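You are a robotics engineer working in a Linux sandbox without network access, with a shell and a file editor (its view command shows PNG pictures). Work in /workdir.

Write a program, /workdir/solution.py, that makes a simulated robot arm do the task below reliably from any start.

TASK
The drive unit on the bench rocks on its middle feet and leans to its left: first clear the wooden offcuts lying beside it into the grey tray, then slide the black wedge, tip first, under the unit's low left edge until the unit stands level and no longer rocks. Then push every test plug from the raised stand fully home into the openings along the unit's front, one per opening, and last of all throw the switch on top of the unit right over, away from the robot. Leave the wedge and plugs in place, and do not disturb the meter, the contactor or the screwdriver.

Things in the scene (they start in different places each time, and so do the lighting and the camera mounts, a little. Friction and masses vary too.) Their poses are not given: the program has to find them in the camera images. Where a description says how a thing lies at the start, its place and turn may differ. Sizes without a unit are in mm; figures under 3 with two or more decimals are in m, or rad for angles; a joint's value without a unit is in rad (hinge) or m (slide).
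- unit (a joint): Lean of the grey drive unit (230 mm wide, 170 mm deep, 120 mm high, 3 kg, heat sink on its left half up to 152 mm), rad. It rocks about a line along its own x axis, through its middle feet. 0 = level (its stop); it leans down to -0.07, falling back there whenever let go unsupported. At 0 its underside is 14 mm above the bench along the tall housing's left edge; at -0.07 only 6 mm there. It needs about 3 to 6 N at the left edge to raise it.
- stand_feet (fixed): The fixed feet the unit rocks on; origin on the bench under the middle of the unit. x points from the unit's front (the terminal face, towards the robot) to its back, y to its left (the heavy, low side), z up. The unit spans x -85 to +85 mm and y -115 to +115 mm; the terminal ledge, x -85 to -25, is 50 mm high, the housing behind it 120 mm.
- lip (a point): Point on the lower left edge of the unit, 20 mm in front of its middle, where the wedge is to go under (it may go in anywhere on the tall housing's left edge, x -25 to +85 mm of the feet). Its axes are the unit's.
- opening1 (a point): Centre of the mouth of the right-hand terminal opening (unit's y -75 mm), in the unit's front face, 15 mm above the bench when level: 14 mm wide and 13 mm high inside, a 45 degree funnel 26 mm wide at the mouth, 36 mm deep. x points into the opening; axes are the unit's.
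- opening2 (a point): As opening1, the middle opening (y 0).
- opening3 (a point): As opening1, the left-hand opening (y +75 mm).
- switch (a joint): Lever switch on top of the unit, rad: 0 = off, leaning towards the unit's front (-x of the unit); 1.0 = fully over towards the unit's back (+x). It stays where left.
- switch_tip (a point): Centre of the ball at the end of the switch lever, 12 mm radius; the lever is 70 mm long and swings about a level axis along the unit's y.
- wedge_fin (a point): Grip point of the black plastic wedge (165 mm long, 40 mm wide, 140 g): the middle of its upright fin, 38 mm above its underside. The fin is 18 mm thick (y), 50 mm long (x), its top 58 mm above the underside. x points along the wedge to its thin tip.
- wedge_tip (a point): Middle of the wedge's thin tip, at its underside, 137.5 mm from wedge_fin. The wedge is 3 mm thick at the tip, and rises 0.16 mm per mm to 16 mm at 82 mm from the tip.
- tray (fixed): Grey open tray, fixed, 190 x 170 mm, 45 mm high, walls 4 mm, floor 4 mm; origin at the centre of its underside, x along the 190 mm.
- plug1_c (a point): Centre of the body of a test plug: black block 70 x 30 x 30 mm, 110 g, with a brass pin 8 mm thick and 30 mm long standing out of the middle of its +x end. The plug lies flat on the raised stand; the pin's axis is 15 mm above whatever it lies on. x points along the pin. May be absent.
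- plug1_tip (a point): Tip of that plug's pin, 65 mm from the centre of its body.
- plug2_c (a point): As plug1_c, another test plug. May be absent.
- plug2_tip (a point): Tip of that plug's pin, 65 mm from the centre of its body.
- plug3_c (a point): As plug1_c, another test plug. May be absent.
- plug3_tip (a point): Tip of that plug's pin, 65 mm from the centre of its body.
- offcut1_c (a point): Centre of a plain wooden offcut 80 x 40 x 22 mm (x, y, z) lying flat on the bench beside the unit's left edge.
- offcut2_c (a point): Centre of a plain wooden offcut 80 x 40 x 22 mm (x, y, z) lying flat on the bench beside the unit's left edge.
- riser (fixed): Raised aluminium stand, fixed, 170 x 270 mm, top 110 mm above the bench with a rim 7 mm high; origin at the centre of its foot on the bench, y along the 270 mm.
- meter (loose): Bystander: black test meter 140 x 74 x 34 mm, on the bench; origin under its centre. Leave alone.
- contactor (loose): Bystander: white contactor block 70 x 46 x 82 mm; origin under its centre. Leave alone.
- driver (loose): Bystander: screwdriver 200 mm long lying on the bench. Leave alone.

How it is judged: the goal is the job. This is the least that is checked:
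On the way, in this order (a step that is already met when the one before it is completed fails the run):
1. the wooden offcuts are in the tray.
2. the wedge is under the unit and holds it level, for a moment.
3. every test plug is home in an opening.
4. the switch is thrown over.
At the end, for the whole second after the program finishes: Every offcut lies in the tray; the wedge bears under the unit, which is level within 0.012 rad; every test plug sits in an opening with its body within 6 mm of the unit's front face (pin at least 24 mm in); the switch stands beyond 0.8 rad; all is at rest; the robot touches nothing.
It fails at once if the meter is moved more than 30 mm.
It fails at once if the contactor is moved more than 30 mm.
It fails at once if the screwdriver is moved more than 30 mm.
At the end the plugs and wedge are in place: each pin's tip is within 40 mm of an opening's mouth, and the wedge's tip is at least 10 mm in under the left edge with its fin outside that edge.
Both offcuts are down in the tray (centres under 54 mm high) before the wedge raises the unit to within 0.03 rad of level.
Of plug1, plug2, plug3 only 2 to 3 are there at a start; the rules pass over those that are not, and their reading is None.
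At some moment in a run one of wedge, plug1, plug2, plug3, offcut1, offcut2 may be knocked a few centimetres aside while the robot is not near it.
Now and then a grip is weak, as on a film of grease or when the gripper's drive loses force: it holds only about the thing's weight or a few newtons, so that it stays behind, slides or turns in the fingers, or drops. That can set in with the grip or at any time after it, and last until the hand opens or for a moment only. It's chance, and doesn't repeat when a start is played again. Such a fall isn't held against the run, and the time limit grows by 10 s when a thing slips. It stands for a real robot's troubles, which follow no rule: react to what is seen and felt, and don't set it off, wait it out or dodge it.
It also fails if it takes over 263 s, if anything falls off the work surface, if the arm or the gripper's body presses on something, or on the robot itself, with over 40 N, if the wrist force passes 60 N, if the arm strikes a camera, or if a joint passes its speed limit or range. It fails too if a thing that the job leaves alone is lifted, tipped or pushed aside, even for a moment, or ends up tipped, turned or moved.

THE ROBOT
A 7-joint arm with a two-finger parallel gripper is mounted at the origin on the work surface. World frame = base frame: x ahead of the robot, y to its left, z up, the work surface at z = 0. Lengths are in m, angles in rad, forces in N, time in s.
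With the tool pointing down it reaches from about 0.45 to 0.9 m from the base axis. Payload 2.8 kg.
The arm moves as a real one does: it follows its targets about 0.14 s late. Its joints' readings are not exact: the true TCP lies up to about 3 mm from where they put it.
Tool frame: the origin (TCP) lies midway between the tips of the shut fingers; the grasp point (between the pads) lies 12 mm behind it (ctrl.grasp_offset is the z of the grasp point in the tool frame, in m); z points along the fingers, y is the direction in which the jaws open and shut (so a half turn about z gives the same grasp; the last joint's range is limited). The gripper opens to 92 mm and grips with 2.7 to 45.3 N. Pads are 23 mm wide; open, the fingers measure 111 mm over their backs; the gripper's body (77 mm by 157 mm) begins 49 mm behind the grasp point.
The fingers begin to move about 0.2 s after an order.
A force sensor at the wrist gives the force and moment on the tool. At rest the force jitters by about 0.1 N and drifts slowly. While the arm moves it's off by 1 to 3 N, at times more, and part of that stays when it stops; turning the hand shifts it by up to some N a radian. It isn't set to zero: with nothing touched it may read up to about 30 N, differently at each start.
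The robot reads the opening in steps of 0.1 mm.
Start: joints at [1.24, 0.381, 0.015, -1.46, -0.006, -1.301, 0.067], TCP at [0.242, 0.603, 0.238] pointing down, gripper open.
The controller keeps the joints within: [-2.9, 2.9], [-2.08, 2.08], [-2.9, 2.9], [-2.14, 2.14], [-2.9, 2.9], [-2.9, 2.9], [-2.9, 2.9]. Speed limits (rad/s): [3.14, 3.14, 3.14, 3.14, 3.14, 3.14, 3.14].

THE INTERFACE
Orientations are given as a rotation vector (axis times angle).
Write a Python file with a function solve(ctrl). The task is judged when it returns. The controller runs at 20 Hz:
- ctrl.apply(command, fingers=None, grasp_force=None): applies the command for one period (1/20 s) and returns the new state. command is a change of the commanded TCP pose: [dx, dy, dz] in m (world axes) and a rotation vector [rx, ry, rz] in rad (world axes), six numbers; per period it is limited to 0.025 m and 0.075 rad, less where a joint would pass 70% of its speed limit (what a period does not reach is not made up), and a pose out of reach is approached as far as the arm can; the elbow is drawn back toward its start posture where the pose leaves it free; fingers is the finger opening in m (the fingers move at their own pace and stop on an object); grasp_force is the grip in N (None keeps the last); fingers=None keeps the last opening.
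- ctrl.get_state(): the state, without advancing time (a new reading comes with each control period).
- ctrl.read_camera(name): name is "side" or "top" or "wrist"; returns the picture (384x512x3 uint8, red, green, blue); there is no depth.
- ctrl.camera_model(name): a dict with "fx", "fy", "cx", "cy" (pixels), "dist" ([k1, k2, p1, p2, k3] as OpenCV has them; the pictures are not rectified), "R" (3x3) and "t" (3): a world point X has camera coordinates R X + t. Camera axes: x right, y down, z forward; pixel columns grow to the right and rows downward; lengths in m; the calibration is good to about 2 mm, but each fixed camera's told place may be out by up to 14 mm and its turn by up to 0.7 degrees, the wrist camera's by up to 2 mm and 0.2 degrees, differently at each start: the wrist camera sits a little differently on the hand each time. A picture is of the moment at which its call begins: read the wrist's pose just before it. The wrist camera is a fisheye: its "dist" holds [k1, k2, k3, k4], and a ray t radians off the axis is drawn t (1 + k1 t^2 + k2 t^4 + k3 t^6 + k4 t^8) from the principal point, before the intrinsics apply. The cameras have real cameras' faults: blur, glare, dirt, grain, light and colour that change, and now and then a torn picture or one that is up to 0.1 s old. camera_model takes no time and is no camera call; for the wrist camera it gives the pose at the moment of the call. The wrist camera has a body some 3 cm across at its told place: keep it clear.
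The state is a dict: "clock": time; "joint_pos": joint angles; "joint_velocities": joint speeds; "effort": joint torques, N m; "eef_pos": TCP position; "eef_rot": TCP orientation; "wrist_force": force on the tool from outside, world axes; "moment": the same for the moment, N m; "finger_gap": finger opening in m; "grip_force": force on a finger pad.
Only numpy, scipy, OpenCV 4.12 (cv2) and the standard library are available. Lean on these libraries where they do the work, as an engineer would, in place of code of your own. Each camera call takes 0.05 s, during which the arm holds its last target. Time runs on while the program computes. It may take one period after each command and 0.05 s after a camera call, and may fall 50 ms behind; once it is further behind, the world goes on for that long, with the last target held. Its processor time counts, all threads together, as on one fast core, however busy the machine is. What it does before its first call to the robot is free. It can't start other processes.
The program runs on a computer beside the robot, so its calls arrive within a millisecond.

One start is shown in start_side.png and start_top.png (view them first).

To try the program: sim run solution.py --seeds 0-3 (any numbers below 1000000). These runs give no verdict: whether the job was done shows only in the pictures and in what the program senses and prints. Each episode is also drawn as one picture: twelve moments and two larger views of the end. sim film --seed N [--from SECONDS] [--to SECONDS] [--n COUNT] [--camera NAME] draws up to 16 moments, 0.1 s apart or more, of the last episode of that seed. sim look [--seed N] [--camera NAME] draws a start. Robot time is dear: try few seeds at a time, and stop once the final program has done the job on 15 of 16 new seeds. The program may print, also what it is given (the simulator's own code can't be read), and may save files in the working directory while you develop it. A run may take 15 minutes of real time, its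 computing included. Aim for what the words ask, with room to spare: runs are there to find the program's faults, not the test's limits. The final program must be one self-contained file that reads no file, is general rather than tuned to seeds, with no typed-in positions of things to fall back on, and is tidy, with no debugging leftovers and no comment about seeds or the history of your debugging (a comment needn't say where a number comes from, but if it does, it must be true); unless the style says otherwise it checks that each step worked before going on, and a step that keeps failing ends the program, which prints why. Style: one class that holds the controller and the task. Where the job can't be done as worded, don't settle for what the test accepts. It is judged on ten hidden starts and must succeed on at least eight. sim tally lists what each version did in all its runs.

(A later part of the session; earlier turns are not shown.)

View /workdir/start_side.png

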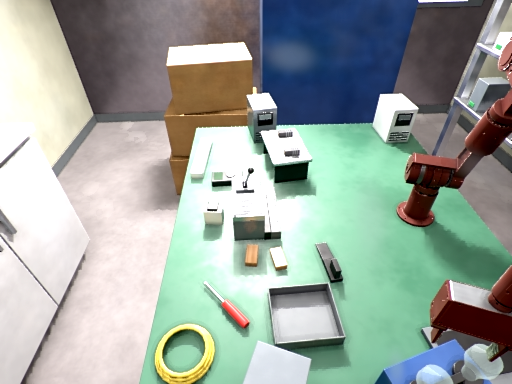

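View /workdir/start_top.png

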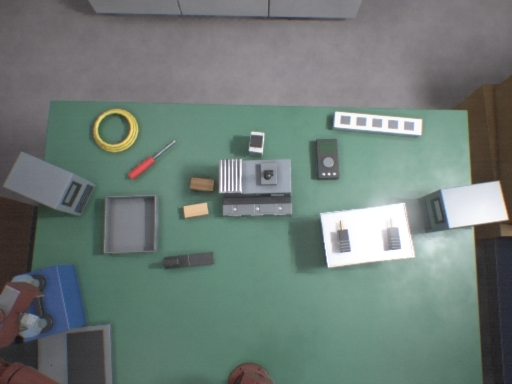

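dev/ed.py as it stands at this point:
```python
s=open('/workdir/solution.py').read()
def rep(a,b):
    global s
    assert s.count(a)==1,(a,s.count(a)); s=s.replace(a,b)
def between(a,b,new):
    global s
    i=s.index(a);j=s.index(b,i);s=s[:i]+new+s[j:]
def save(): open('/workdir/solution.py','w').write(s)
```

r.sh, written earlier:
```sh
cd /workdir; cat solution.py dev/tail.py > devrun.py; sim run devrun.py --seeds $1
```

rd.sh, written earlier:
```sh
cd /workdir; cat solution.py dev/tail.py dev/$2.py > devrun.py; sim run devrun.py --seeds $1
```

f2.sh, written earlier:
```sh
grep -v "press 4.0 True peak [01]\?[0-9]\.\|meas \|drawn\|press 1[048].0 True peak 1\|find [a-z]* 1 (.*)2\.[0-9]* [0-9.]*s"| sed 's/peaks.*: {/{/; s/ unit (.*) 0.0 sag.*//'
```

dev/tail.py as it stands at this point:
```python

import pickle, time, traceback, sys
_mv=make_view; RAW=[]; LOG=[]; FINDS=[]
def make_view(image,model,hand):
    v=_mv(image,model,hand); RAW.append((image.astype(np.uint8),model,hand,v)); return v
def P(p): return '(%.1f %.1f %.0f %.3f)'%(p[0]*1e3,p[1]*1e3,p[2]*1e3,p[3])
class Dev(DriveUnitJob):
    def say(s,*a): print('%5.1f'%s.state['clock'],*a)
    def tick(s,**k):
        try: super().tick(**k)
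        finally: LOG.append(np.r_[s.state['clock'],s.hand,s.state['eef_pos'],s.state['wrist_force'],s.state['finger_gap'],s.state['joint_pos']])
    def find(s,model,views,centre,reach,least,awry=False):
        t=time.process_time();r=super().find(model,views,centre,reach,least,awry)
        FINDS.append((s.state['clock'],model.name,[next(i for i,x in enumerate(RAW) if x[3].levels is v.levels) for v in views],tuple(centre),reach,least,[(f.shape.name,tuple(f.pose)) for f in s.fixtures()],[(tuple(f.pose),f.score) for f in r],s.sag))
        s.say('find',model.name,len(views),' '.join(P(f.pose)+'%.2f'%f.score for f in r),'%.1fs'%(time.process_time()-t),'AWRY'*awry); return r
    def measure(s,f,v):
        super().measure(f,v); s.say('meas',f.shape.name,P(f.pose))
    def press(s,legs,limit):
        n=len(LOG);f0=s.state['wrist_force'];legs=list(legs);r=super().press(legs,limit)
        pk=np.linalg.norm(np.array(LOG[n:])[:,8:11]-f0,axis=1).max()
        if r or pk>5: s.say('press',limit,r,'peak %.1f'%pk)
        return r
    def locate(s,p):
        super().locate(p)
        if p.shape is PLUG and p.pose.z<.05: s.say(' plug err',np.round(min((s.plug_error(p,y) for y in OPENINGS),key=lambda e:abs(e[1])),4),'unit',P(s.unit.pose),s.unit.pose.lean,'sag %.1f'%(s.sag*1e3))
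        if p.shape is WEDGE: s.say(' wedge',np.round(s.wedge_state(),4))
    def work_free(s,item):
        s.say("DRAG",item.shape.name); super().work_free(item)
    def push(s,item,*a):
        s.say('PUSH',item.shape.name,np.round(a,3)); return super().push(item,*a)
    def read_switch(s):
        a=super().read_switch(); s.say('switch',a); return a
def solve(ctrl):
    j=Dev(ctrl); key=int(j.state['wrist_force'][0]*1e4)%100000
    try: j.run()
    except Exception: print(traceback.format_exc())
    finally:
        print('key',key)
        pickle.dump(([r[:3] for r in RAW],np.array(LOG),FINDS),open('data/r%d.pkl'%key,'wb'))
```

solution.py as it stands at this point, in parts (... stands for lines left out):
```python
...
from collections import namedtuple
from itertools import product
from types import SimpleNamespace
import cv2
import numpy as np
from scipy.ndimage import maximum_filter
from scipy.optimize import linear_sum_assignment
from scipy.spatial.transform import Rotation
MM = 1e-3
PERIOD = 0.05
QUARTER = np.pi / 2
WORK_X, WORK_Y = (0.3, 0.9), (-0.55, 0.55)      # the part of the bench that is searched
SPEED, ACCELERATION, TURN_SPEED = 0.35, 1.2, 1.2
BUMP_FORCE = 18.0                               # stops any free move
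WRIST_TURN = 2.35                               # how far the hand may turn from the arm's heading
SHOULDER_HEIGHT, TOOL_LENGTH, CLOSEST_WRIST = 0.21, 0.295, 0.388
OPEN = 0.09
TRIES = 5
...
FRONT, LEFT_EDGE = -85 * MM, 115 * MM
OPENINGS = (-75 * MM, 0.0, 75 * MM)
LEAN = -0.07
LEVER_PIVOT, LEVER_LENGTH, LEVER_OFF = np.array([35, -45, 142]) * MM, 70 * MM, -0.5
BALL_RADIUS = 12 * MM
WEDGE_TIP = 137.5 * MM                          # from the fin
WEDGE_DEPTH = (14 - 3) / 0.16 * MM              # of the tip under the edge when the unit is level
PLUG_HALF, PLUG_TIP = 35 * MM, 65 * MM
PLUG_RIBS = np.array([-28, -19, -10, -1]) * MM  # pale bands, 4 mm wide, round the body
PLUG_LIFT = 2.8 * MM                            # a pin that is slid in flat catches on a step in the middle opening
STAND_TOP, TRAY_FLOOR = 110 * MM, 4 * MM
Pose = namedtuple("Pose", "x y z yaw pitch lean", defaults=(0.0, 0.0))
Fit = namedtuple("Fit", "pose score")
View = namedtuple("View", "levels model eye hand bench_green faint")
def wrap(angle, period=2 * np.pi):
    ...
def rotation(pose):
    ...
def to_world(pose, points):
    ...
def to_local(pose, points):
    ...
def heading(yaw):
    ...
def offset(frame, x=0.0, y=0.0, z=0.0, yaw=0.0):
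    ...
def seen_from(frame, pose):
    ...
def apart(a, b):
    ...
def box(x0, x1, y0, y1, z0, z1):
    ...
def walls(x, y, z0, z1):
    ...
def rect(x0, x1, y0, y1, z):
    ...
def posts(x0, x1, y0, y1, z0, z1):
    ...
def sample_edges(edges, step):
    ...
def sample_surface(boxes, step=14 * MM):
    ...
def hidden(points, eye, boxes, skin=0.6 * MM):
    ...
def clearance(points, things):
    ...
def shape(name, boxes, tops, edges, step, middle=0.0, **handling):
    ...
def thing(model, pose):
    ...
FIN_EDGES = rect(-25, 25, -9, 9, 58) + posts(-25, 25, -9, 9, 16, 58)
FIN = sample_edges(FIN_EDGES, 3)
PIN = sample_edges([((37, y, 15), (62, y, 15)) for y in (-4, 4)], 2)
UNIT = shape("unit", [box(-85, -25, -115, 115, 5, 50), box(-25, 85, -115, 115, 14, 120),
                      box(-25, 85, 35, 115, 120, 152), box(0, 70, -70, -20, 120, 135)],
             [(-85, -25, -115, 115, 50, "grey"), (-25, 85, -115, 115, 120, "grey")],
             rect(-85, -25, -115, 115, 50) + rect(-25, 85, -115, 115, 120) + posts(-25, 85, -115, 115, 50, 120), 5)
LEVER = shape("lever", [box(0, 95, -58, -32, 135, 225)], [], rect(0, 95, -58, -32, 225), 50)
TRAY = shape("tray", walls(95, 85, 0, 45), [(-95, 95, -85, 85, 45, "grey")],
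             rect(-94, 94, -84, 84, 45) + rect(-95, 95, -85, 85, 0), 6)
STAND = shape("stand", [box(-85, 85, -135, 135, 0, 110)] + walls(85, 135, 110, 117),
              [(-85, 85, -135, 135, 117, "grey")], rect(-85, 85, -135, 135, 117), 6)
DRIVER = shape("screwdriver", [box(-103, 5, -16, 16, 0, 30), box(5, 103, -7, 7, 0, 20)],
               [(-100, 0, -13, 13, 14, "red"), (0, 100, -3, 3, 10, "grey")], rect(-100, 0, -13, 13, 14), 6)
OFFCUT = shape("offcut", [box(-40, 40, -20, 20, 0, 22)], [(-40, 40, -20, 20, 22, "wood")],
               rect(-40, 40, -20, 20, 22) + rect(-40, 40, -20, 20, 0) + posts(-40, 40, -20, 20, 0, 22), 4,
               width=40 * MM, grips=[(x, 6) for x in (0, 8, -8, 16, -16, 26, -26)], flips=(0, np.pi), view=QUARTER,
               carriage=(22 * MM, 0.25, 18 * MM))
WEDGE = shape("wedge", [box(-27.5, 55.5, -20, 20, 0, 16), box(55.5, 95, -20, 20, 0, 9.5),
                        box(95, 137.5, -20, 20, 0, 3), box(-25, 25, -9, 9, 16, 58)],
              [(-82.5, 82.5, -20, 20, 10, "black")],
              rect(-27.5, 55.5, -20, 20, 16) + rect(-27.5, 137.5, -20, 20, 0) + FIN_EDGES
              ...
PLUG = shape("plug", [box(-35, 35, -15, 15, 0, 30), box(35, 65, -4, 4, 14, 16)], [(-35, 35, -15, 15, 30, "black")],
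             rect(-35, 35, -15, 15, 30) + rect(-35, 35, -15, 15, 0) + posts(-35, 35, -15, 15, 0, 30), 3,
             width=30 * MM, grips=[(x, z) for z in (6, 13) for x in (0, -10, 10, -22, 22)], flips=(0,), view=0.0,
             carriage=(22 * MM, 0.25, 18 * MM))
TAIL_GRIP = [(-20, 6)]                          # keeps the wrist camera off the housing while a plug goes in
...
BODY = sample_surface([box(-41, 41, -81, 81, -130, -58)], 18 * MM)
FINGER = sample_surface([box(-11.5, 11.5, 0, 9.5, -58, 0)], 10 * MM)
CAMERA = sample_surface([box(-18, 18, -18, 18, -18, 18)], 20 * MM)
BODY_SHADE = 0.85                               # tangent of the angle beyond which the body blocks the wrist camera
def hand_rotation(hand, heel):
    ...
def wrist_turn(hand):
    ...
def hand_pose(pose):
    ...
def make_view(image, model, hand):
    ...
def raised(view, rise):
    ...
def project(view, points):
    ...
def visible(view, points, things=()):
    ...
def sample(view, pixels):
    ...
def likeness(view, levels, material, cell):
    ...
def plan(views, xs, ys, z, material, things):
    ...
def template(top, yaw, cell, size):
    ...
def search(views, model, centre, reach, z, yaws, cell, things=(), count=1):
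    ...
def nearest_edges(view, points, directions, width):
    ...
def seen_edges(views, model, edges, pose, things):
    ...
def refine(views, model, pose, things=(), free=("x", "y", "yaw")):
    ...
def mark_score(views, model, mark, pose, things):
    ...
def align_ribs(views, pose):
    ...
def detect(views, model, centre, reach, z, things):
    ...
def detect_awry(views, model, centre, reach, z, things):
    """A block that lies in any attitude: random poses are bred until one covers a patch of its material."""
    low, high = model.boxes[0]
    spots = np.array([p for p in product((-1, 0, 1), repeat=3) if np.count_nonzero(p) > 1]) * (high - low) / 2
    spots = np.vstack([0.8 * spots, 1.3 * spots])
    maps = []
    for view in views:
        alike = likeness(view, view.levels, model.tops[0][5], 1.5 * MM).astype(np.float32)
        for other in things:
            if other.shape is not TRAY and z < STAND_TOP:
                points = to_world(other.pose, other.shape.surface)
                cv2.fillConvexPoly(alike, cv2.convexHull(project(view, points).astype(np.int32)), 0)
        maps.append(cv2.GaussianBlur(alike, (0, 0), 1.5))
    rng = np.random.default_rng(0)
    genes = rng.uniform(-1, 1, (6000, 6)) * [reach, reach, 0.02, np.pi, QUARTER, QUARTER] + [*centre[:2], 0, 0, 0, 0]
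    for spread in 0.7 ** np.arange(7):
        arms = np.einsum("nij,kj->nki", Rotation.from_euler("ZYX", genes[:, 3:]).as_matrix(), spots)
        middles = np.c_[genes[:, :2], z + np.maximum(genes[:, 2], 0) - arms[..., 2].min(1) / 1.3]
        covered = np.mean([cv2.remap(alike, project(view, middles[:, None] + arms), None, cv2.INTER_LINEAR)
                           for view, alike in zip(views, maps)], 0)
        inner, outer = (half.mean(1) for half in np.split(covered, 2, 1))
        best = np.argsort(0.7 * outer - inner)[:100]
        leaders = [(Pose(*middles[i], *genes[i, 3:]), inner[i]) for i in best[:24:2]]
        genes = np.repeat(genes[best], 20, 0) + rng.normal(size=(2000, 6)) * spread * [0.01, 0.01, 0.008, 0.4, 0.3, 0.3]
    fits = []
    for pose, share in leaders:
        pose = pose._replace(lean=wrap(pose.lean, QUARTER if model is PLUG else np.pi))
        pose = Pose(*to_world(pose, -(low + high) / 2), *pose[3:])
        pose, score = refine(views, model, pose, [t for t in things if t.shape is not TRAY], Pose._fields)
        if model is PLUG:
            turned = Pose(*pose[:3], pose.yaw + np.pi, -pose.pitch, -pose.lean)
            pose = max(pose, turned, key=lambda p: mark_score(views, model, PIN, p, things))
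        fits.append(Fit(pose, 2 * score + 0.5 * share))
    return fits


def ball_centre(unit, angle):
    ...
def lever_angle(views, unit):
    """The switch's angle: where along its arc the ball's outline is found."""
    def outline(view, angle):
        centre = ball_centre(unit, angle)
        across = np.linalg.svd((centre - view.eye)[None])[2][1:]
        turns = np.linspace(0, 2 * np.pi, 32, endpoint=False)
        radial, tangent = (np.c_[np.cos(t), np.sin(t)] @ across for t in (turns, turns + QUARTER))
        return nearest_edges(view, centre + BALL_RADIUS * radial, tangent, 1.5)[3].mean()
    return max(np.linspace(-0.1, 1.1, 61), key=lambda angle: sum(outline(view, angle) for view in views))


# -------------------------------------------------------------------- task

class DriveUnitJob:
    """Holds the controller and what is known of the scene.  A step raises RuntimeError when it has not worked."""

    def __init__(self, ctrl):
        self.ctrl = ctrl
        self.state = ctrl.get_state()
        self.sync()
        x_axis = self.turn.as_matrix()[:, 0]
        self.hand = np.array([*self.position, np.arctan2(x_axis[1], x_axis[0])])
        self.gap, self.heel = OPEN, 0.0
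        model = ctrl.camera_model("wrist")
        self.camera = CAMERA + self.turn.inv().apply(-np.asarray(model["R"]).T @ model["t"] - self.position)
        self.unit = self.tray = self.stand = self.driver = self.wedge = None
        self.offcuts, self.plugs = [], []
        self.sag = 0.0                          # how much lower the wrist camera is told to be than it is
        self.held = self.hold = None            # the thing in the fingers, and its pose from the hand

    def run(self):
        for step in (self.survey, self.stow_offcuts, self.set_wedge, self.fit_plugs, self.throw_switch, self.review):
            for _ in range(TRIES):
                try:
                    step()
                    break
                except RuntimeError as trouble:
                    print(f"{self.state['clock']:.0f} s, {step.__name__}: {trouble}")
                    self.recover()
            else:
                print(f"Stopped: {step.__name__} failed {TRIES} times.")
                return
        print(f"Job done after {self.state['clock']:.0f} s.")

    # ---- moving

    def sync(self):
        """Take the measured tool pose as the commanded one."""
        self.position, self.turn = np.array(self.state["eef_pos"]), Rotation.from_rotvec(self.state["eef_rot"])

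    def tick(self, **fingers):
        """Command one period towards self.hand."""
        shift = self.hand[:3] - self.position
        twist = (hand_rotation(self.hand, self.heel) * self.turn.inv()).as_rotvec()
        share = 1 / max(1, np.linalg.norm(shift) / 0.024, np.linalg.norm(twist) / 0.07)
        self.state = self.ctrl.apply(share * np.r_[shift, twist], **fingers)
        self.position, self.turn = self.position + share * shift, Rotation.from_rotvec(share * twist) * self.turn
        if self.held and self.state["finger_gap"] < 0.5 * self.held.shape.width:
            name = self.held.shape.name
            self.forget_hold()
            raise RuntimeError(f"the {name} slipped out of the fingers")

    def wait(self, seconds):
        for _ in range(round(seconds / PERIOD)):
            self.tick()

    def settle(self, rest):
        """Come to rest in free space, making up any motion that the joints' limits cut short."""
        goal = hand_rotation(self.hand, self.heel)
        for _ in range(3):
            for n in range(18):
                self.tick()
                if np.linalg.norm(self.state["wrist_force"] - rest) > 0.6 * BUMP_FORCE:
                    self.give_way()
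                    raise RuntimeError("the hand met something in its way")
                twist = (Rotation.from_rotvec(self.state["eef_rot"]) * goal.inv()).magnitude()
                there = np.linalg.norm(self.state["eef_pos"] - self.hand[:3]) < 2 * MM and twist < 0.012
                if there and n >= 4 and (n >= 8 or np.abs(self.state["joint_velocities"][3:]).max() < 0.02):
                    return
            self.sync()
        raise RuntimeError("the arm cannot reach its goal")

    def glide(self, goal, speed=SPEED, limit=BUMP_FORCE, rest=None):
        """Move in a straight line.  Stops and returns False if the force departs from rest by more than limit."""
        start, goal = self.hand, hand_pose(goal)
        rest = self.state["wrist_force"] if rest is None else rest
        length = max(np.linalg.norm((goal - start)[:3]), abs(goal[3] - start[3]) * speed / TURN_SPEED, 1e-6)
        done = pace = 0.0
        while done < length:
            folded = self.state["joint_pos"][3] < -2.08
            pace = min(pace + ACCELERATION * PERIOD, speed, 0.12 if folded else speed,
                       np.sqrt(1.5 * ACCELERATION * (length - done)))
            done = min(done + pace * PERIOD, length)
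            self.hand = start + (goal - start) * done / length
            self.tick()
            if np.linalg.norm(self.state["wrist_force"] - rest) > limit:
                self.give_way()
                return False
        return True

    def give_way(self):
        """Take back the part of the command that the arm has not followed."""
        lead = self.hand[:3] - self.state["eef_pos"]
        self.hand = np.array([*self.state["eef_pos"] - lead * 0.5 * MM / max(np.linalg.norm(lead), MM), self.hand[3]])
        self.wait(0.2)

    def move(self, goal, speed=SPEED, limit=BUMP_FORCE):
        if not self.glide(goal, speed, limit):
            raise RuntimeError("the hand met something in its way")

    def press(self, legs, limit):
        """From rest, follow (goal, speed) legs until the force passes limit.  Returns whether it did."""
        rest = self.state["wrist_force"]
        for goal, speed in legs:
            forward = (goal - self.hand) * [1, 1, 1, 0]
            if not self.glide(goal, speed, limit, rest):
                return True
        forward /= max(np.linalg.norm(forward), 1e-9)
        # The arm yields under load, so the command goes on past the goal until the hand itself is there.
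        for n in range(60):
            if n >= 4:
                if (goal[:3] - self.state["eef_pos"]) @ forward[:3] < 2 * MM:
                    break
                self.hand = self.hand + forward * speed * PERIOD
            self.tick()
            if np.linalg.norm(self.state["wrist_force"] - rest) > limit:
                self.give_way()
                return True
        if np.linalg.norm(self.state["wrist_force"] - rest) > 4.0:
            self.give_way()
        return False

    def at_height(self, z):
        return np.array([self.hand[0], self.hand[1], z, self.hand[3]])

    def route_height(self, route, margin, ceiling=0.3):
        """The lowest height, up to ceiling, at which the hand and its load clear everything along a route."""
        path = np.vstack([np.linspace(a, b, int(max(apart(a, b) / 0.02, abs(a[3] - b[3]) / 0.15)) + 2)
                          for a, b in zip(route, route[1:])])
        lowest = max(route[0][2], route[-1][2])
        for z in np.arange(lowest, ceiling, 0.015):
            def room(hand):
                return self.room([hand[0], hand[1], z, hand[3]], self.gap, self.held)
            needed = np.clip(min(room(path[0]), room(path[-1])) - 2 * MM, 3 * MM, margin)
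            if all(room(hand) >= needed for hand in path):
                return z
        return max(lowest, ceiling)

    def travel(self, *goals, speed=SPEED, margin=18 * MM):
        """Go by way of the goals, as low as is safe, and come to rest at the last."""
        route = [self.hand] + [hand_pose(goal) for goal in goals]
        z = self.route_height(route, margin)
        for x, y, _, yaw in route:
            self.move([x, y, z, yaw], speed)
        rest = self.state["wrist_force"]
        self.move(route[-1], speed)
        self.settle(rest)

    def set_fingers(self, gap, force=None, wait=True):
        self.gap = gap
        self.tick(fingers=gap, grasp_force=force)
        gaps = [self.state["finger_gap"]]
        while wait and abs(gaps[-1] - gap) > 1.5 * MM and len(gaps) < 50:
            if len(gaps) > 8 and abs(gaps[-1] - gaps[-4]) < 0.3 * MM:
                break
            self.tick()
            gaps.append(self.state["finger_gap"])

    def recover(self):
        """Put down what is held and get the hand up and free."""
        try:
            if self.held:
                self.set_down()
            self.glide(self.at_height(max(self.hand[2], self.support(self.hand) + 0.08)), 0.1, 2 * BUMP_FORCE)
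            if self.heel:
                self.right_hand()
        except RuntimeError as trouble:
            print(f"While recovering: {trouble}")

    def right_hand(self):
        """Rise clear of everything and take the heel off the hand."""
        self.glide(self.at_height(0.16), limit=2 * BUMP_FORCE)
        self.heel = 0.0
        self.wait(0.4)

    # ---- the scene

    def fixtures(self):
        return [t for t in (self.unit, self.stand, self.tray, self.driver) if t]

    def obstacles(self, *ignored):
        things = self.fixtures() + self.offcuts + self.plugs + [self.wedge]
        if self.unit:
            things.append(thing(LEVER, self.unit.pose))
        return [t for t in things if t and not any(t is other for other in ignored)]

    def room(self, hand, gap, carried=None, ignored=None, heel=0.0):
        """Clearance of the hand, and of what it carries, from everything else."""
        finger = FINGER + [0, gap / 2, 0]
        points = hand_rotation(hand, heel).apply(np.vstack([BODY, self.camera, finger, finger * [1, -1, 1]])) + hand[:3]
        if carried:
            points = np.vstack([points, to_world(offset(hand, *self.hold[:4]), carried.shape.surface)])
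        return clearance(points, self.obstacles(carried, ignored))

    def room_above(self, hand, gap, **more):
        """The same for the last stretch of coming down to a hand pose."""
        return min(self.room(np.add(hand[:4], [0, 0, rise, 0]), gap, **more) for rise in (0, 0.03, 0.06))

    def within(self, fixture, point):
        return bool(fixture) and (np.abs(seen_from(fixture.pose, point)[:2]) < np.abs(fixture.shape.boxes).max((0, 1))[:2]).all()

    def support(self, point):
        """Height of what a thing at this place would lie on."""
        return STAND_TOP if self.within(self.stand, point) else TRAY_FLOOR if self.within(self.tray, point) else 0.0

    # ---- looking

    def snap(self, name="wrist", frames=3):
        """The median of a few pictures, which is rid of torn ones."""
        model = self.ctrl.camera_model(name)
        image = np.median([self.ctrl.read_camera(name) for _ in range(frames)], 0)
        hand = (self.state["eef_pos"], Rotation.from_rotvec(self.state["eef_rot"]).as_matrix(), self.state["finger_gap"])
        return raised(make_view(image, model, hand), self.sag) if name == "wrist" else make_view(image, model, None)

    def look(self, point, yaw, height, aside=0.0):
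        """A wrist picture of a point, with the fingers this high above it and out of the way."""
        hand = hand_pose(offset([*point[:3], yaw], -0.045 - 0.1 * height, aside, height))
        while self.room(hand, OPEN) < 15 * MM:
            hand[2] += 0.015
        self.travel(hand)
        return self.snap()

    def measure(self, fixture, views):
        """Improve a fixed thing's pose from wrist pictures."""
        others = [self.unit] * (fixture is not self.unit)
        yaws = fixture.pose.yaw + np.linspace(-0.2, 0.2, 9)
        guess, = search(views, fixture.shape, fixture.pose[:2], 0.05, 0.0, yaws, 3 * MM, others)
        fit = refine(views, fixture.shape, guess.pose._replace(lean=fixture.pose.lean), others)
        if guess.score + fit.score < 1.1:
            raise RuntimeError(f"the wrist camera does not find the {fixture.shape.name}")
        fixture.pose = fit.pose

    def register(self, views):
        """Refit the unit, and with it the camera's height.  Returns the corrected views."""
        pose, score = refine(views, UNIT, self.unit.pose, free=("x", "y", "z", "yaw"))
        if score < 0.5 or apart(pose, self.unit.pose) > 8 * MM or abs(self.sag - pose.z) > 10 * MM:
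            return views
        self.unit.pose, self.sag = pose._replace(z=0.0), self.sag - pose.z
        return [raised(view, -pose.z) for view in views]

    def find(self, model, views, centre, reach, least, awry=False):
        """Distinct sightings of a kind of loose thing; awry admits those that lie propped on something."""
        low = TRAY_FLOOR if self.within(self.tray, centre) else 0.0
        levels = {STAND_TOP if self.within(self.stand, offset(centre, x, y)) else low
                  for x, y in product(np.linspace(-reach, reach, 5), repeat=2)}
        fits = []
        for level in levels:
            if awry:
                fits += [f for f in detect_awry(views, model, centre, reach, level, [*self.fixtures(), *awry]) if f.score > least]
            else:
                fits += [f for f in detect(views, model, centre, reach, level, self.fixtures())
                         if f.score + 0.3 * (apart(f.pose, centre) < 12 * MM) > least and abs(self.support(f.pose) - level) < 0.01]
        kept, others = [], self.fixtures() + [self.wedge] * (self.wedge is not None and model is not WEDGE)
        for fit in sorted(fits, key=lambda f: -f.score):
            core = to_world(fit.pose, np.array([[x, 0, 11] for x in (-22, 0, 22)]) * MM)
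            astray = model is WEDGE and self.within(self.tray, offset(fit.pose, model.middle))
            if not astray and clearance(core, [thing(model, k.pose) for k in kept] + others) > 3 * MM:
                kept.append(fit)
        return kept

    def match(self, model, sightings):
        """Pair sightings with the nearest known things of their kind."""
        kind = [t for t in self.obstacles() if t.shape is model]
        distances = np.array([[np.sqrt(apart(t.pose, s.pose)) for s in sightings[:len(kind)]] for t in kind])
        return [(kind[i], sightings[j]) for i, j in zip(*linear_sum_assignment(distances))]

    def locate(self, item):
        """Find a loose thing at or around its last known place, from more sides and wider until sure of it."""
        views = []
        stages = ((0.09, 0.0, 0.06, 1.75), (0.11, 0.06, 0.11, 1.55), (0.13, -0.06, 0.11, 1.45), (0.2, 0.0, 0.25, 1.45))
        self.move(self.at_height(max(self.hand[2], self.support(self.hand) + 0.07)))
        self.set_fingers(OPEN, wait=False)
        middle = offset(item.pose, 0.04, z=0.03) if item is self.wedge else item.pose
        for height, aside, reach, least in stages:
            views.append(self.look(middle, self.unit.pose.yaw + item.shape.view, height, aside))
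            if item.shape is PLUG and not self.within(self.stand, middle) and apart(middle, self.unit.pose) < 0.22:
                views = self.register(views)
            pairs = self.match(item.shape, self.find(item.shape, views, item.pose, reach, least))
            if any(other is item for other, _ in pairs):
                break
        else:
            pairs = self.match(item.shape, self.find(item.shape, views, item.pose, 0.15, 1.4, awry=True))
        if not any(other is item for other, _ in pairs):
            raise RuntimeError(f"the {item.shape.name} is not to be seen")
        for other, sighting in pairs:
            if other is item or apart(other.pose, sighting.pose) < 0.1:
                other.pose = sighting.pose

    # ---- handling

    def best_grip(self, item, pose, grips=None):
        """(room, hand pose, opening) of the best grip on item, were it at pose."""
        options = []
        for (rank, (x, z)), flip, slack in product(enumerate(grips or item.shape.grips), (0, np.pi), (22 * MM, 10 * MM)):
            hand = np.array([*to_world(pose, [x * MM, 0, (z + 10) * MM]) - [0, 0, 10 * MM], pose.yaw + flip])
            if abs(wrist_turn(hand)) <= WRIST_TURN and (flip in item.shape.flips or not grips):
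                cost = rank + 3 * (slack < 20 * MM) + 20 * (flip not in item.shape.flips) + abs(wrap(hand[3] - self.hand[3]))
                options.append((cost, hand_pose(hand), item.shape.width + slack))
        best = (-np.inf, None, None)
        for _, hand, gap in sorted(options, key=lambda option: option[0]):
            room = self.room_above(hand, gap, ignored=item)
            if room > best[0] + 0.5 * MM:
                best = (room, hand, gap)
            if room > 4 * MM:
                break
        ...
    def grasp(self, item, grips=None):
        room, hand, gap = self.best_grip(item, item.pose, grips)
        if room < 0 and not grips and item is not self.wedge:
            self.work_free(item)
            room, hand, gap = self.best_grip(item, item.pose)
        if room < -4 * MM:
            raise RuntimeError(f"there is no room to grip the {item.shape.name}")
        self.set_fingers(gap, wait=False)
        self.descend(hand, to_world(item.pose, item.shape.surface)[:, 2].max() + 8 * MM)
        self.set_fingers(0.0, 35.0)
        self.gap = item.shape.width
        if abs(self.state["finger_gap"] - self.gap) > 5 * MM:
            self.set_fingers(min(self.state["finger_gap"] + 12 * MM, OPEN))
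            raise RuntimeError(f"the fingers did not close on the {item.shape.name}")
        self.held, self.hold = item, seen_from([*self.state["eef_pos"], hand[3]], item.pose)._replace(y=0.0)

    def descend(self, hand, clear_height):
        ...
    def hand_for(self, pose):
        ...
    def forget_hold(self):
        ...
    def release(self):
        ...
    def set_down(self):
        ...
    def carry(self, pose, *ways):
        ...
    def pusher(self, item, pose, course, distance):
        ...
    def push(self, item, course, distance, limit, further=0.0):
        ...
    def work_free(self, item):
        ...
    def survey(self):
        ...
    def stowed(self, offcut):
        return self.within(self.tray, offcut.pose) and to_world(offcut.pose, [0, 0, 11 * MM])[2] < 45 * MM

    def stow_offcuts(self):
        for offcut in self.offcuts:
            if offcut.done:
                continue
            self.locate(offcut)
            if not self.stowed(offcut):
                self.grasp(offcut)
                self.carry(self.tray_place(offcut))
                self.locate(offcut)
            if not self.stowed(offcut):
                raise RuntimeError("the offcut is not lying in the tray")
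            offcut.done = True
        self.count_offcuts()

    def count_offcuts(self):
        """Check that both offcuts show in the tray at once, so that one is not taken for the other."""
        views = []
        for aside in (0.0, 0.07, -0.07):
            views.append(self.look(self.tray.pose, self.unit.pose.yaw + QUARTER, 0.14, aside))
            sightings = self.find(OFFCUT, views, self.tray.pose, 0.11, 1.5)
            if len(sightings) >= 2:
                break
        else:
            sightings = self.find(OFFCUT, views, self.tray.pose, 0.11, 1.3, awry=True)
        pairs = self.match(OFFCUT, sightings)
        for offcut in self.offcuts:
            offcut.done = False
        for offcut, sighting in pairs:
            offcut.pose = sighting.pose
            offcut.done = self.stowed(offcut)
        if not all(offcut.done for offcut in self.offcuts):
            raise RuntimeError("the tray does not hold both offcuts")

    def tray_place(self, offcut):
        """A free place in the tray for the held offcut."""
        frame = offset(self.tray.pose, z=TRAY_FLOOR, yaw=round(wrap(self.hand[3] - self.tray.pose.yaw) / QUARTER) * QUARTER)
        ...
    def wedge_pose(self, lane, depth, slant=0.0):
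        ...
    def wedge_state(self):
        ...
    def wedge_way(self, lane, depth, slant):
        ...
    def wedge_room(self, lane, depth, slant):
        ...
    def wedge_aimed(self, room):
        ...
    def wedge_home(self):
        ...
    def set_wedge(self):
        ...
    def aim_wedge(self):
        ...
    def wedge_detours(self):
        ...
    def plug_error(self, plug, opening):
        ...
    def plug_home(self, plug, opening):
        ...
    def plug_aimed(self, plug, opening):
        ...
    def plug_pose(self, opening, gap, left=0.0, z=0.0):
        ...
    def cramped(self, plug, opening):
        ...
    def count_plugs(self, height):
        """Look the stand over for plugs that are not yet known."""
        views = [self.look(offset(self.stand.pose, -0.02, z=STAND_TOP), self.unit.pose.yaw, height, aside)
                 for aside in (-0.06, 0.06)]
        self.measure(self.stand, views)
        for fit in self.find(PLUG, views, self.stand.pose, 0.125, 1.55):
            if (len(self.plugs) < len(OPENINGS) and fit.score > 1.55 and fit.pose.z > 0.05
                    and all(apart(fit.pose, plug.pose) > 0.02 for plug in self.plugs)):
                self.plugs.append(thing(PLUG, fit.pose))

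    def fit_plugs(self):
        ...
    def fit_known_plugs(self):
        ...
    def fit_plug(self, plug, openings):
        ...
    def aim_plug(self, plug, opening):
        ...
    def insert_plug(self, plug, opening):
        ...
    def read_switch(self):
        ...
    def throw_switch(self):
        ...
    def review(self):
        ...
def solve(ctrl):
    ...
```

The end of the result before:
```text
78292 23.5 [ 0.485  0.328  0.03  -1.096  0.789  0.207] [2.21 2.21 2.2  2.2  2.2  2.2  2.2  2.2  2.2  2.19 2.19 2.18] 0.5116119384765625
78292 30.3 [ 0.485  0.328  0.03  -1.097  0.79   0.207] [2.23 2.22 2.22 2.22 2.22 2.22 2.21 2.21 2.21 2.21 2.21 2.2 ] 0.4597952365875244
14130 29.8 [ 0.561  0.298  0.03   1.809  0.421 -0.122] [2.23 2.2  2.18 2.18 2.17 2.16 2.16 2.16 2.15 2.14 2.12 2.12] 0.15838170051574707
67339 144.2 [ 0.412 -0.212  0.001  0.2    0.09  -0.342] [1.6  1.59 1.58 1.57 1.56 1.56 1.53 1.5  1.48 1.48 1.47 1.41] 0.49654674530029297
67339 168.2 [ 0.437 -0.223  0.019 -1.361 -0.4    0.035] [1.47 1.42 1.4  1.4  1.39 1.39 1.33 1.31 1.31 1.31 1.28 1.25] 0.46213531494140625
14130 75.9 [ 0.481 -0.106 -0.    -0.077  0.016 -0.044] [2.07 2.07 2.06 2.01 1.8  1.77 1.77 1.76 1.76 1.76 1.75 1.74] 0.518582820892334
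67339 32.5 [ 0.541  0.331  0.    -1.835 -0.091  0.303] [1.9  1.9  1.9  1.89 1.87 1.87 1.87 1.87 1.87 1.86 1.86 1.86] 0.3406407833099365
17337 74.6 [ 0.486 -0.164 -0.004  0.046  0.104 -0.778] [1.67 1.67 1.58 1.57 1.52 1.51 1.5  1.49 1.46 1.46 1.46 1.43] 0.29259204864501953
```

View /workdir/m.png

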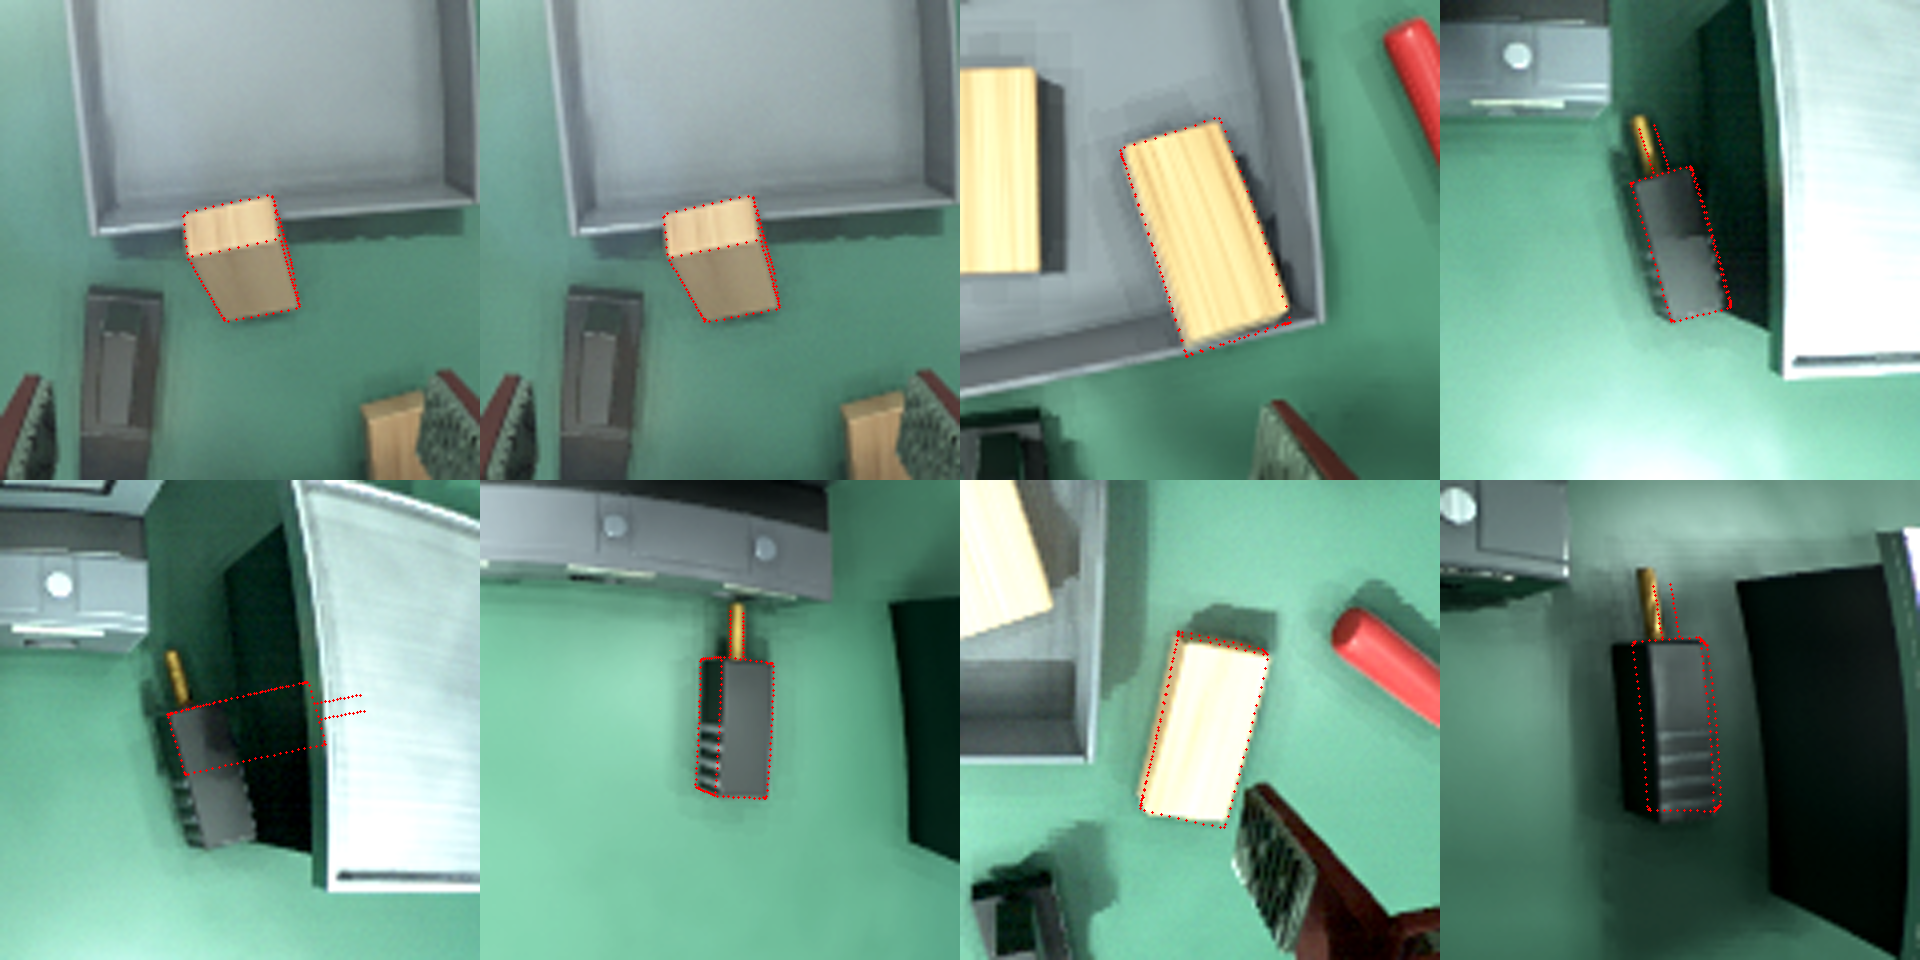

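```bash
cd /workdir/dev; python3 - <<'E'
from ed import *
rep("            if other.shape is not TRAY and z < STAND_TOP:\n","            if other.shape is not TRAY and not (other.shape is STAND and z == STAND_TOP):\n")
between("    def find(","    def match",'''    def levels(self, centre, reach):
        """Heights of the surfaces that a thing within reach of centre may lie on."""
        low = TRAY_FLOOR if self.within(self.tray, centre) else 0.0
        return {STAND_TOP if self.within(self.stand, offset(centre, x, y)) else low
                for x, y in product(np.linspace(-reach, reach, 5), repeat=2)}

    def find(self, model, views, centre, reach, least, expected=None):
        """Distinct sightings, best first, of loose things of one kind that lie flat.  One at the expected place
        passes with a lower score."""
        fits = [fit for z in self.levels(centre, reach) for fit in detect(views, model, centre, reach, z, self.fixtures())
                if fit.score + 0.3 * (expected is not None and apart(fit.pose, expected) < 12 * MM) > least
                and abs(self.support(fit.pose) - z) < 0.01]
        kept, others = [], self.fixtures() + [self.wedge] * (self.wedge is not None and model is not WEDGE)
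        for fit in sorted(fits, key=lambda fit: -fit.score):
            core = to_world(fit.pose, np.array([[x, 0, 11] for x in (-22, 0, 22)]) * MM)
            astray = model is WEDGE and self.within(self.tray, offset(fit.pose, model.middle))
            if not astray and clearance(core, [thing(model, k.pose) for k in kept] + others) > 3 * MM:
                kept.append(fit)
        return kept

    def find_awry(self, item, views, centre):
        """The best sighting of an offcut or a plug in any attitude."""
        return max((fit for z in self.levels(centre, 0.13)
                    for fit in detect_awry(views, item.shape, centre, 0.13, z, self.obstacles(item))),
                   key=lambda fit: fit.score)

''')
between("    def locate(","    # ---- handling",'''    def locate(self, item):
        """Find a loose thing at or around its last known place; if it has strayed, look again from above it."""
        self.move(self.at_height(max(self.hand[2], self.support(self.hand) + 0.07)))
        self.set_fingers(OPEN, wait=False)
        before = item.pose
        lead = self.seek(item, before)
        if lead is None and (apart(before, item.pose) < 0.05 or item.pose.pitch):
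            return
        if self.seek(item, lead or item.pose) and lead:
            raise RuntimeError(f"the {item.shape.name} is not to be seen")

    def seek(self, item, centre):
        """Look for item from more sides and ever wider.  Returns None once it is found, else the likeliest place."""
        middle = offset(centre, 0.04, z=0.03) if item is self.wedge else centre
        views = []
        for height, aside, reach, least in LOOKS:
            views.append(self.look(middle, self.unit.pose.yaw + item.shape.view, height, aside))
            if item.shape is PLUG and not self.within(self.stand, centre) and apart(centre, self.unit.pose) < 0.22:
                views = self.register(views)
            pairs = self.match(item.shape, self.find(item.shape, views, centre, reach, least, item.pose))
            for other, sighting in pairs:
                if other is item or apart(other.pose, sighting.pose) < 0.1:
                    other.pose = sighting.pose
            if any(other is item for other, _ in pairs):
                return None
        if item is self.wedge:
            return offset(centre, 0.03, 0.03)
        pose, score = self.find_awry(item, views, centre)
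        if score > AWRY_SCORE:
            item.pose = pose
            return None
        return offset(pose._replace(z=self.support(pose)))

''')
rep("TRIES = 5\n","""TRIES = 5

# The looks taken for a loose thing: height of the fingers, step aside, reach of the search, least score.
LOOKS = ((0.09, 0.0, 0.06, 1.75), (0.11, 0.06, 0.11, 1.55), (0.13, -0.06, 0.11, 1.45), (0.2, 0.0, 0.25, 1.45))
AWRY_SCORE = 1.8
""")
between("""        else:
            sightings = self.find(OFFCUT""","        if not all(offcut.done",'''        for offcut in self.offcuts:
            offcut.done = False
        for offcut, sighting in self.match(OFFCUT, sightings):
            offcut.pose = sighting.pose
            offcut.done = self.stowed(offcut)
        for offcut in self.offcuts:
            if not offcut.done:
                pose, score = self.find_awry(offcut, views, self.tray.pose)
                if score > AWRY_SCORE:
                    offcut.pose = pose
                    offcut.done = self.stowed(offcut)
''')
rep("if (len(self.plugs) < len(OPENINGS) and fit.score > 1.55 and fit.pose.z > 0.05","if (len(self.plugs) < len(OPENINGS) and fit.pose.z > 0.05")
rep("if abs(self.state[\"finger_gap\"] - self.gap) > 5 * MM:","if not 0.5 * self.gap < self.state[\"finger_gap\"] < self.gap + 5 * MM:")
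rep("< 0.5 * self.held.shape.width","< 0.4 * self.held.shape.width")
rep('''        self.descend(hand, to_world(item.pose, item.shape.surface)[:, 2].max() + 8 * MM)
''','''        heights = to_world(item.pose, item.shape.surface)[:, 2]
        self.descend(hand, heights.max() + 8 * MM)
''')
rep('''self.held, self.hold = item, seen_from([*self.state["eef_pos"], hand[3]], item.pose)._replace(y=0.0)''',
'''self.held = item
        self.hold = seen_from([*self.state["eef_pos"], hand[3]], item.pose._replace(z=heights.min()))._replace(y=0.0)''')
rep("return self.within(self.tray, offcut.pose) and to_world(offcut.pose, [0, 0, 11 * MM])[2] < 45 * MM",
"""corners = to_world(offcut.pose, OFFCUT.surface)
        return self.within(self.tray, [*corners[corners[:, 2].argmin()], 0]) and corners[:, 2].mean() < 45 * MM""")
save()
t=open('tail.py').read()
t=t.replace("least,awry=False)","least,expected=None)").replace("least,awry)","least,expected)").replace(",'AWRY'*awry","")
t=t.replace("    def measure(","    def find_awry(s,*a):\n        r=super().find_awry(*a); s.say('AWRY',np.round(r.pose,3),r.score); return r\n    def measure(")
open('tail.py','w').write(t)
E
cd ..; sh rd.sh 9-12 drop | sh f2.sh
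```

```text
seed 9: stopped at 263.01 s: out of time (263.01 s, 13.8 s of it while the program computed)
  {'wrist_N': 18.26, 'joint_speed': 0.57}
  printed:
      9.2 find wedge 3 (427.2 264.0 0 4.697)2.11 0.7s
      9.2 find offcut 3 (599.4 196.9 0 1.867)2.43 (506.3 202.6 0 1.790)2.24 0.3s
     17.4 DROP offcut (481.5 305.6 73 1.764)
    18 s, stow_offcuts: the offcut slipped out of the fingers
     19.2 find offcut 1  0.2s
     20.3 find offcut 2  0.3s
     21.8 find offcut 3  0.4s
     23.4 find offcut 4 (599.8 198.4 4 1.887)1.96 0.6s
     23.4 AWRY [ 0.485  0.328  0.03  -1.09   0.786  0.219] 2.1962221921141682
     40.1 DROP offcut (543.7 381.8 73 1.759)
    41 s, stow_offcuts: the offcut slipped out of the fingers
     45.2  wedge [-0.158  -0.0227 -0.0888]
     49.2 DROP wedge (450.3 260.9 34 1.567)
     53.2  wedge [ 0.011  -0.0157  0.0018]
     62.3 find wedge 1 (589.5 188.9 0 4.795)1.70 0.2s
     62.3  wedge [0.0132 0.0656 0.0107]
     66.6 find plug 2 (568.6 -302.0 110 0.241)2.11 (555.3 -226.2 110 6.187)1.99 0.8s
     73.8 DROP plug (432.1 6.8 153 0.072)
    74 s, fit_plugs: the plug slipped out of the fingers
     76.0 find plug 1  0.2s
     77.4 find plug 2  0.4s
     79.5 find plug 3  0.5s
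     81.4 find plug 4  1.6s
     81.4 AWRY [ 0.428  0.14   0.003 -0.096  0.    -0.179] 0.9748926549277942
     85.0 find plug 1  0.2s
     86.3 find plug 2 (427.5 151.8 0 5.867)1.61 0.3s
     86.3  plug err [ 0.0332  0.0553 -0.4869]
     94.5  plug err [ 0.0382 -0.0041 -3.134 ]
    109.7 find plug 1 (430.2 66.1 0 5.645)1.61 0.2s
    109.7  plug err [ 0.0364  0.0307 -0.7092]
    118.0 find plug 1 (428.8 66.5 0 3.204)1.80 0.2s
    118.0  plug err [ 3.7700e-02 -1.0000e-03  3.1331e+00]
    132.8 find plug 1 (430.4 65.9 0 5.648)1.80 0.2s
    132.8  plug err [ 0.0359  0.0308 -0.706 ]
    133 s, fit_plugs: the plug does not line up with its opening
    133.7 find plug 1 (430.2 66.0 0 5.660)1.76 0.2s
    133.7  plug err [ 0.0359  0.0319 -0.6934]
    142.0 find plug 1 (428.8 65.7 0 3.207)1.98 0.2s
    142.0  plug err [ 3.740e-02 -1.600e-03  3.136e+00]
    156.7 find plug 1 (430.0 65.4 0 5.644)1.58 0.2s
    156.7  plug err [ 0.0365  0.0301 -0.7103]
    165.0 find plug 1 (428.7 66.3 0 3.200)1.79 0.2s
    165.0  plug err [ 3.7800e-02 -1.0000e-03  3.1291e+00]
    179.7 find plug 1 (430.5 66.3 0 5.650)1.77 0.2s
    179.7  plug err [ 0.036   0.0311 -0.7038]
    180 s, fit_plugs: the plug does not line up with its opening
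    180.6 find plug 1 (430.2 66.0 0 5.660)1.77 0.2s
    180.6  plug err [ 0.0359  0.0318 -0.6937]
    188.8 find plug 1 (429.1 66.2 0 3.196)1.96 0.2s
    188.8  plug err [ 3.7400e-02 -1.0000e-03  3.1258e+00]
    203.5 find plug 1 (430.5 65.9 0 5.646)1.65 0.2s
    203.5  plug err [ 0.0359  0.0307 -0.708 ]
    211.8 find plug 1 (429.2 65.4 0 3.244)1.77 0.2s
    211.8  plug err [ 0.0374 -0.0047 -3.1107]
    226.4 find plug 1 (430.5 66.7 0 5.653)1.77 0.2s
    226.4  plug err [ 0.0359  0.0317 -0.7017]
    226 s, fit_plugs: the plug does not line up with its opening
    227.3 find plug 1 (430.2 66.6 0 5.663)1.78 0.2s
    227.3  plug err [ 0.0359  0.0325 -0.6899]
    235.6 find plug 1 (428.9 66.1 0 3.208)1.96 0.2s
    235.6  plug err [ 3.7600e-02 -1.8000e-03  3.1375e+00]
    250.3 find plug 1 (430.1 66.0 0 5.649)1.61 0.2s
    250.3  plug err [ 0.0362  0.031  -0.7055]
    258.6 find plug 1 (428.6 65.2 0 3.247)1.80 0.2s
    258.6  plug err [ 0.038  -0.0051 -3.1075]
    key 78292
seed 10: ran (144.99 s, 11.14 s of it while the program computed)
  {'wrist_N': 18.46, 'joint_speed': 0.38}
  printed:
      9.5 find wedge 3 (473.6 190.4 0 4.760)2.18 0.7s
      9.5 find offcut 3 (677.8 149.3 0 1.349)2.47 (582.7 159.8 0 1.544)2.38 0.3s
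     18.0 DROP offcut (485.6 296.3 88 1.674)
    19 s, stow_offcuts: the offcut slipped out of the fingers
     26.7 DROP offcut (585.5 273.8 73 1.596)
    27 s, stow_offcuts: the offcut slipped out of the fingers
     28.8 find offcut 1 (563.1 302.2 4 1.912)1.85 0.1s
     30.0 find offcut 1 (476.4 327.1 4 1.633)2.51 (561.4 300.6 4 1.866)1.94 0.2s
     31.7  wedge [-0.1708  0.0316  0.1227]
     36.5 DROP wedge (482.9 208.0 94 1.560)
    37 s, set_wedge: the wedge slipped out of the fingers
     38.3  wedge [-0.158   0.0103  0.1241]
     47.7  wedge [ 0.0083 -0.0163 -0.0029]
     57.1 find wedge 1 (658.3 141.3 0 4.632)1.96 0.2s
     57.1  wedge [ 0.0041  0.0688 -0.0041]
     61.5 find plug 2 (527.3 -294.3 110 0.176)2.37 (484.3 -436.3 110 0.288)2.37 0.8s
     68.7 DROP plug (481.7 -47.8 153 -0.076)
    69 s, fit_plugs: the plug slipped out of the fingers
     70.5 find plug 1  0.2s
     71.9 find plug 2  0.3s
     73.8 find plug 3  0.5s
     75.6 find plug 4 (470.8 -123.5 0 6.043)2.24 0.8s
     78.1  plug err [ 0.0433 -0.0337 -0.1546]
    82 s, fit_plugs: the plug slipped out of the fingers
     83.4  plug err [ 0.042  -0.0279 -0.0982]
     91.1  plug err [ 0.0376  0.0036 -0.0098]
     98.2  plug err [ 0.0007  0.0011 -0.0017]
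    107.1 DROP plug (476.1 -129.4 153 -0.080)
    108 s, fit_plugs: the plug slipped out of the fingers
    109.0 find plug 1  0.2s
    110.4 find plug 2 (526.7 47.4 0 6.182)2.26 (474.2 -155.4 0 5.755)1.56 0.4s
    112.9  plug err [ 0.0373 -0.078  -0.3239]
    112.9 DRAG plug
    123.5  plug err [ 0.0324 -0.0573 -0.3185]
    131.9  plug err [ 0.0371  0.0021 -0.0197]
    138.9  plug err [ 0.0015  0.0006 -0.006 ]
    142.8 find plug 2  0.7s
    Job done after 143 s.
    key 14130
seed 11: ran (170.02 s, 19.82 s of it while the program computed)
  {'wrist_N': 19.24, 'joint_speed': 0.6}
  printed:
      9.4 find wedge 3 (446.5 234.8 0 4.824)2.18 0.7s
      9.4 find offcut 3 (529.6 137.1 0 1.652)2.37 (623.0 123.4 0 1.310)2.37 0.3s
     17.8 DROP offcut (394.5 367.6 88 1.496)
    18 s, stow_offcuts: the offcut slipped out of the fingers
     27.2 DROP offcut (508.8 323.1 73 1.400)
    28 s, stow_offcuts: the offcut slipped out of the fingers
     31.4 find offcut 2 (445.3 432.8 4 1.812)2.27 0.3s
     32.8 find offcut 3 (445.2 432.8 4 1.803)2.30 0.4s
     32.8 AWRY [ 0.538  0.333  0.    -1.846 -0.045  0.057] 2.1260379213612177
    33 s, stow_offcuts: the tray does not hold both offcuts
     46.6  wedge [-0.1199 -0.0388  0.241 ]
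     50.4 DROP wedge (459.9 227.9 34 1.682)
     54.9  wedge [ 0.0133 -0.0197  0.0064]
     64.2 find wedge 1 (611.2 117.6 0 4.610)1.55 0.2s
     64.2  wedge [0.0155 0.0653 0.0085]
     68.5 find plug 2 (427.0 -266.7 110 6.094)2.11 (433.7 -349.6 110 0.002)2.10 (438.5 -429.6 110 6.130)1.93 0.8s
     74.9 DROP plug (412.5 -109.4 153 -0.111)
    75 s, fit_plugs: the plug slipped out of the fingers
     77.1 find plug 1  0.2s
     78.5 find plug 2  0.4s
     80.6 find plug 3  0.5s
     82.5 find plug 4 (442.0 83.9 0 5.809)2.13 1.6s
     85.6  plug err [ 0.0286  0.035  -0.347 ]
     93.7  plug err [ 0.0383 -0.0001  0.0297]
    100.7  plug err [ 0.0003 -0.0001  0.0291]
    103.6 find plug 1 (433.9 -349.4 110 -0.001)1.95 0.2s
    108.2 DROP plug (398.9 -227.3 153 -0.111)
    109 s, fit_plugs: the plug slipped out of the fingers
    110.5 find plug 1  0.2s
    111.9 find plug 2 (377.2 -145.7 0 0.550)1.61 0.8s
    111.9  plug err [0.0688 0.0113 0.6598]
    111.9 DRAG plug
    122.8 find plug 1 (386.7 -127.0 0 0.543)1.88 0.3s
    122.8  plug err [0.0618 0.0299 0.6518]
    132.5  plug err [0.0367 0.0007 0.0322]
    139.4 find plug 1 (454.9 -51.9 0 6.200)1.95 0.2s
    139.4  plug err [ 0.0015 -0.0002  0.0281]
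    142.3 find plug 1 (438.5 -429.1 110 6.129)1.85 0.3s
    147.5 DROP plug (401.4 -206.1 153 -0.111)
    148 s, fit_plugs: the plug slipped out of the fingers
    149.7 find plug 1  0.2s
    151.1 find plug 2 (455.5 -50.8 0 6.184)1.96 0.8s
    153.5 find plug 3 (455.2 -50.7 0 6.182)1.95 1.0s
    155.9 find plug 4 (463.9 23.5 0 6.179)2.02 (454.9 -50.7 0 6.187)1.92 1.5s
    155.9 AWRY [ 0.402 -0.21   0.001  0.261  0.113 -0.315] 1.5925270042632922
    159.6 find plug 1  0.3s
    161.0 find plug 2  0.7s
    163.1 find plug 3  0.9s
    165.3 find plug 4 (463.8 23.8 0 6.168)2.11 (454.8 -49.7 0 6.194)2.09 (402.1 -198.4 0 0.281)1.52 1.4s
    165.3  plug err [ 0.0381 -0.0534  0.3904]
    165.3 DRAG plug
    165 s, fit_plugs: there is no room to grip the plug
    168.1 find plug 1 (401.1 -198.2 0 0.274)1.70 0.3s
    168.1  plug err [ 0.0391 -0.0536  0.3838]
    168.1 DRAG plug
    168 s, fit_plugs: there is no room to grip the plug
    Stopped: fit_plugs failed 5 times.
    key 67339
seed 12: ran (141.07 s, 10.12 s of it while the program computed)
  {'wrist_N': 21.8, 'joint_speed': 0.52}
  printed:
      9.5 find wedge 3 (442.0 195.7 0 4.937)2.43 0.7s
      9.5 find offcut 3 (578.1 239.9 0 1.354)2.40 (663.0 235.3 0 1.709)2.35 0.3s
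     17.7 DROP offcut (446.4 323.9 73 1.412)
    18 s, stow_offcuts: the offcut slipped out of the fingers
     26.3 DROP offcut (570.2 287.6 73 1.636)
    27 s, stow_offcuts: the offcut slipped out of the fingers
     28.1 find offcut 1  0.1s
     29.2 find offcut 2 (410.3 348.8 4 1.718)2.38 (553.6 309.4 4 1.404)2.37 0.3s
     41.9  wedge [-0.1835  0.0935  0.2985]
     46.2 DROP wedge (465.5 209.8 34 1.632)
    52 s, set_wedge: the arm cannot reach its goal
     55.0  wedge [ 0.0095 -0.0064 -0.0071]
     64.1 find wedge 1 (645.7 214.7 0 4.654)1.90 0.2s
     64.1  wedge [0.0065 0.0648 0.0109]
     68.5 find plug 2 (478.6 -248.5 110 0.090)2.18 (566.5 -404.7 110 0.325)2.17 0.8s
     74.8 DROP plug (456.9 -142.5 153 -0.069)
    75 s, fit_plugs: the plug slipped out of the fingers
     76.8 find plug 1  0.2s
     78.2 find plug 2 (471.6 -154.6 0 6.164)1.64 0.4s
     80.3  plug err [ 0.0236 -0.1228 -0.0614]
     80.3 DRAG plug
     92.6  plug err [ 0.0182 -0.0498 -0.0167]
    100.7  plug err [ 0.0376  0.0008 -0.0171]
    108.1  plug err [ 0.0002 -0.0003  0.0022]
    117.3 DROP plug (464.0 -54.2 138 -0.068)
    118 s, fit_plugs: the plug slipped out of the fingers
    119.2  plug err [ 0.0562 -0.0343 -0.711 ]
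    127.9  plug err [0.0377 0.0041 0.0381]
    134.8  plug err [ 0.0025 -0.0017 -0.0182]
    138.8 find plug 2  0.8s
    Job done after 139 s.
    key 17337
4 run
```

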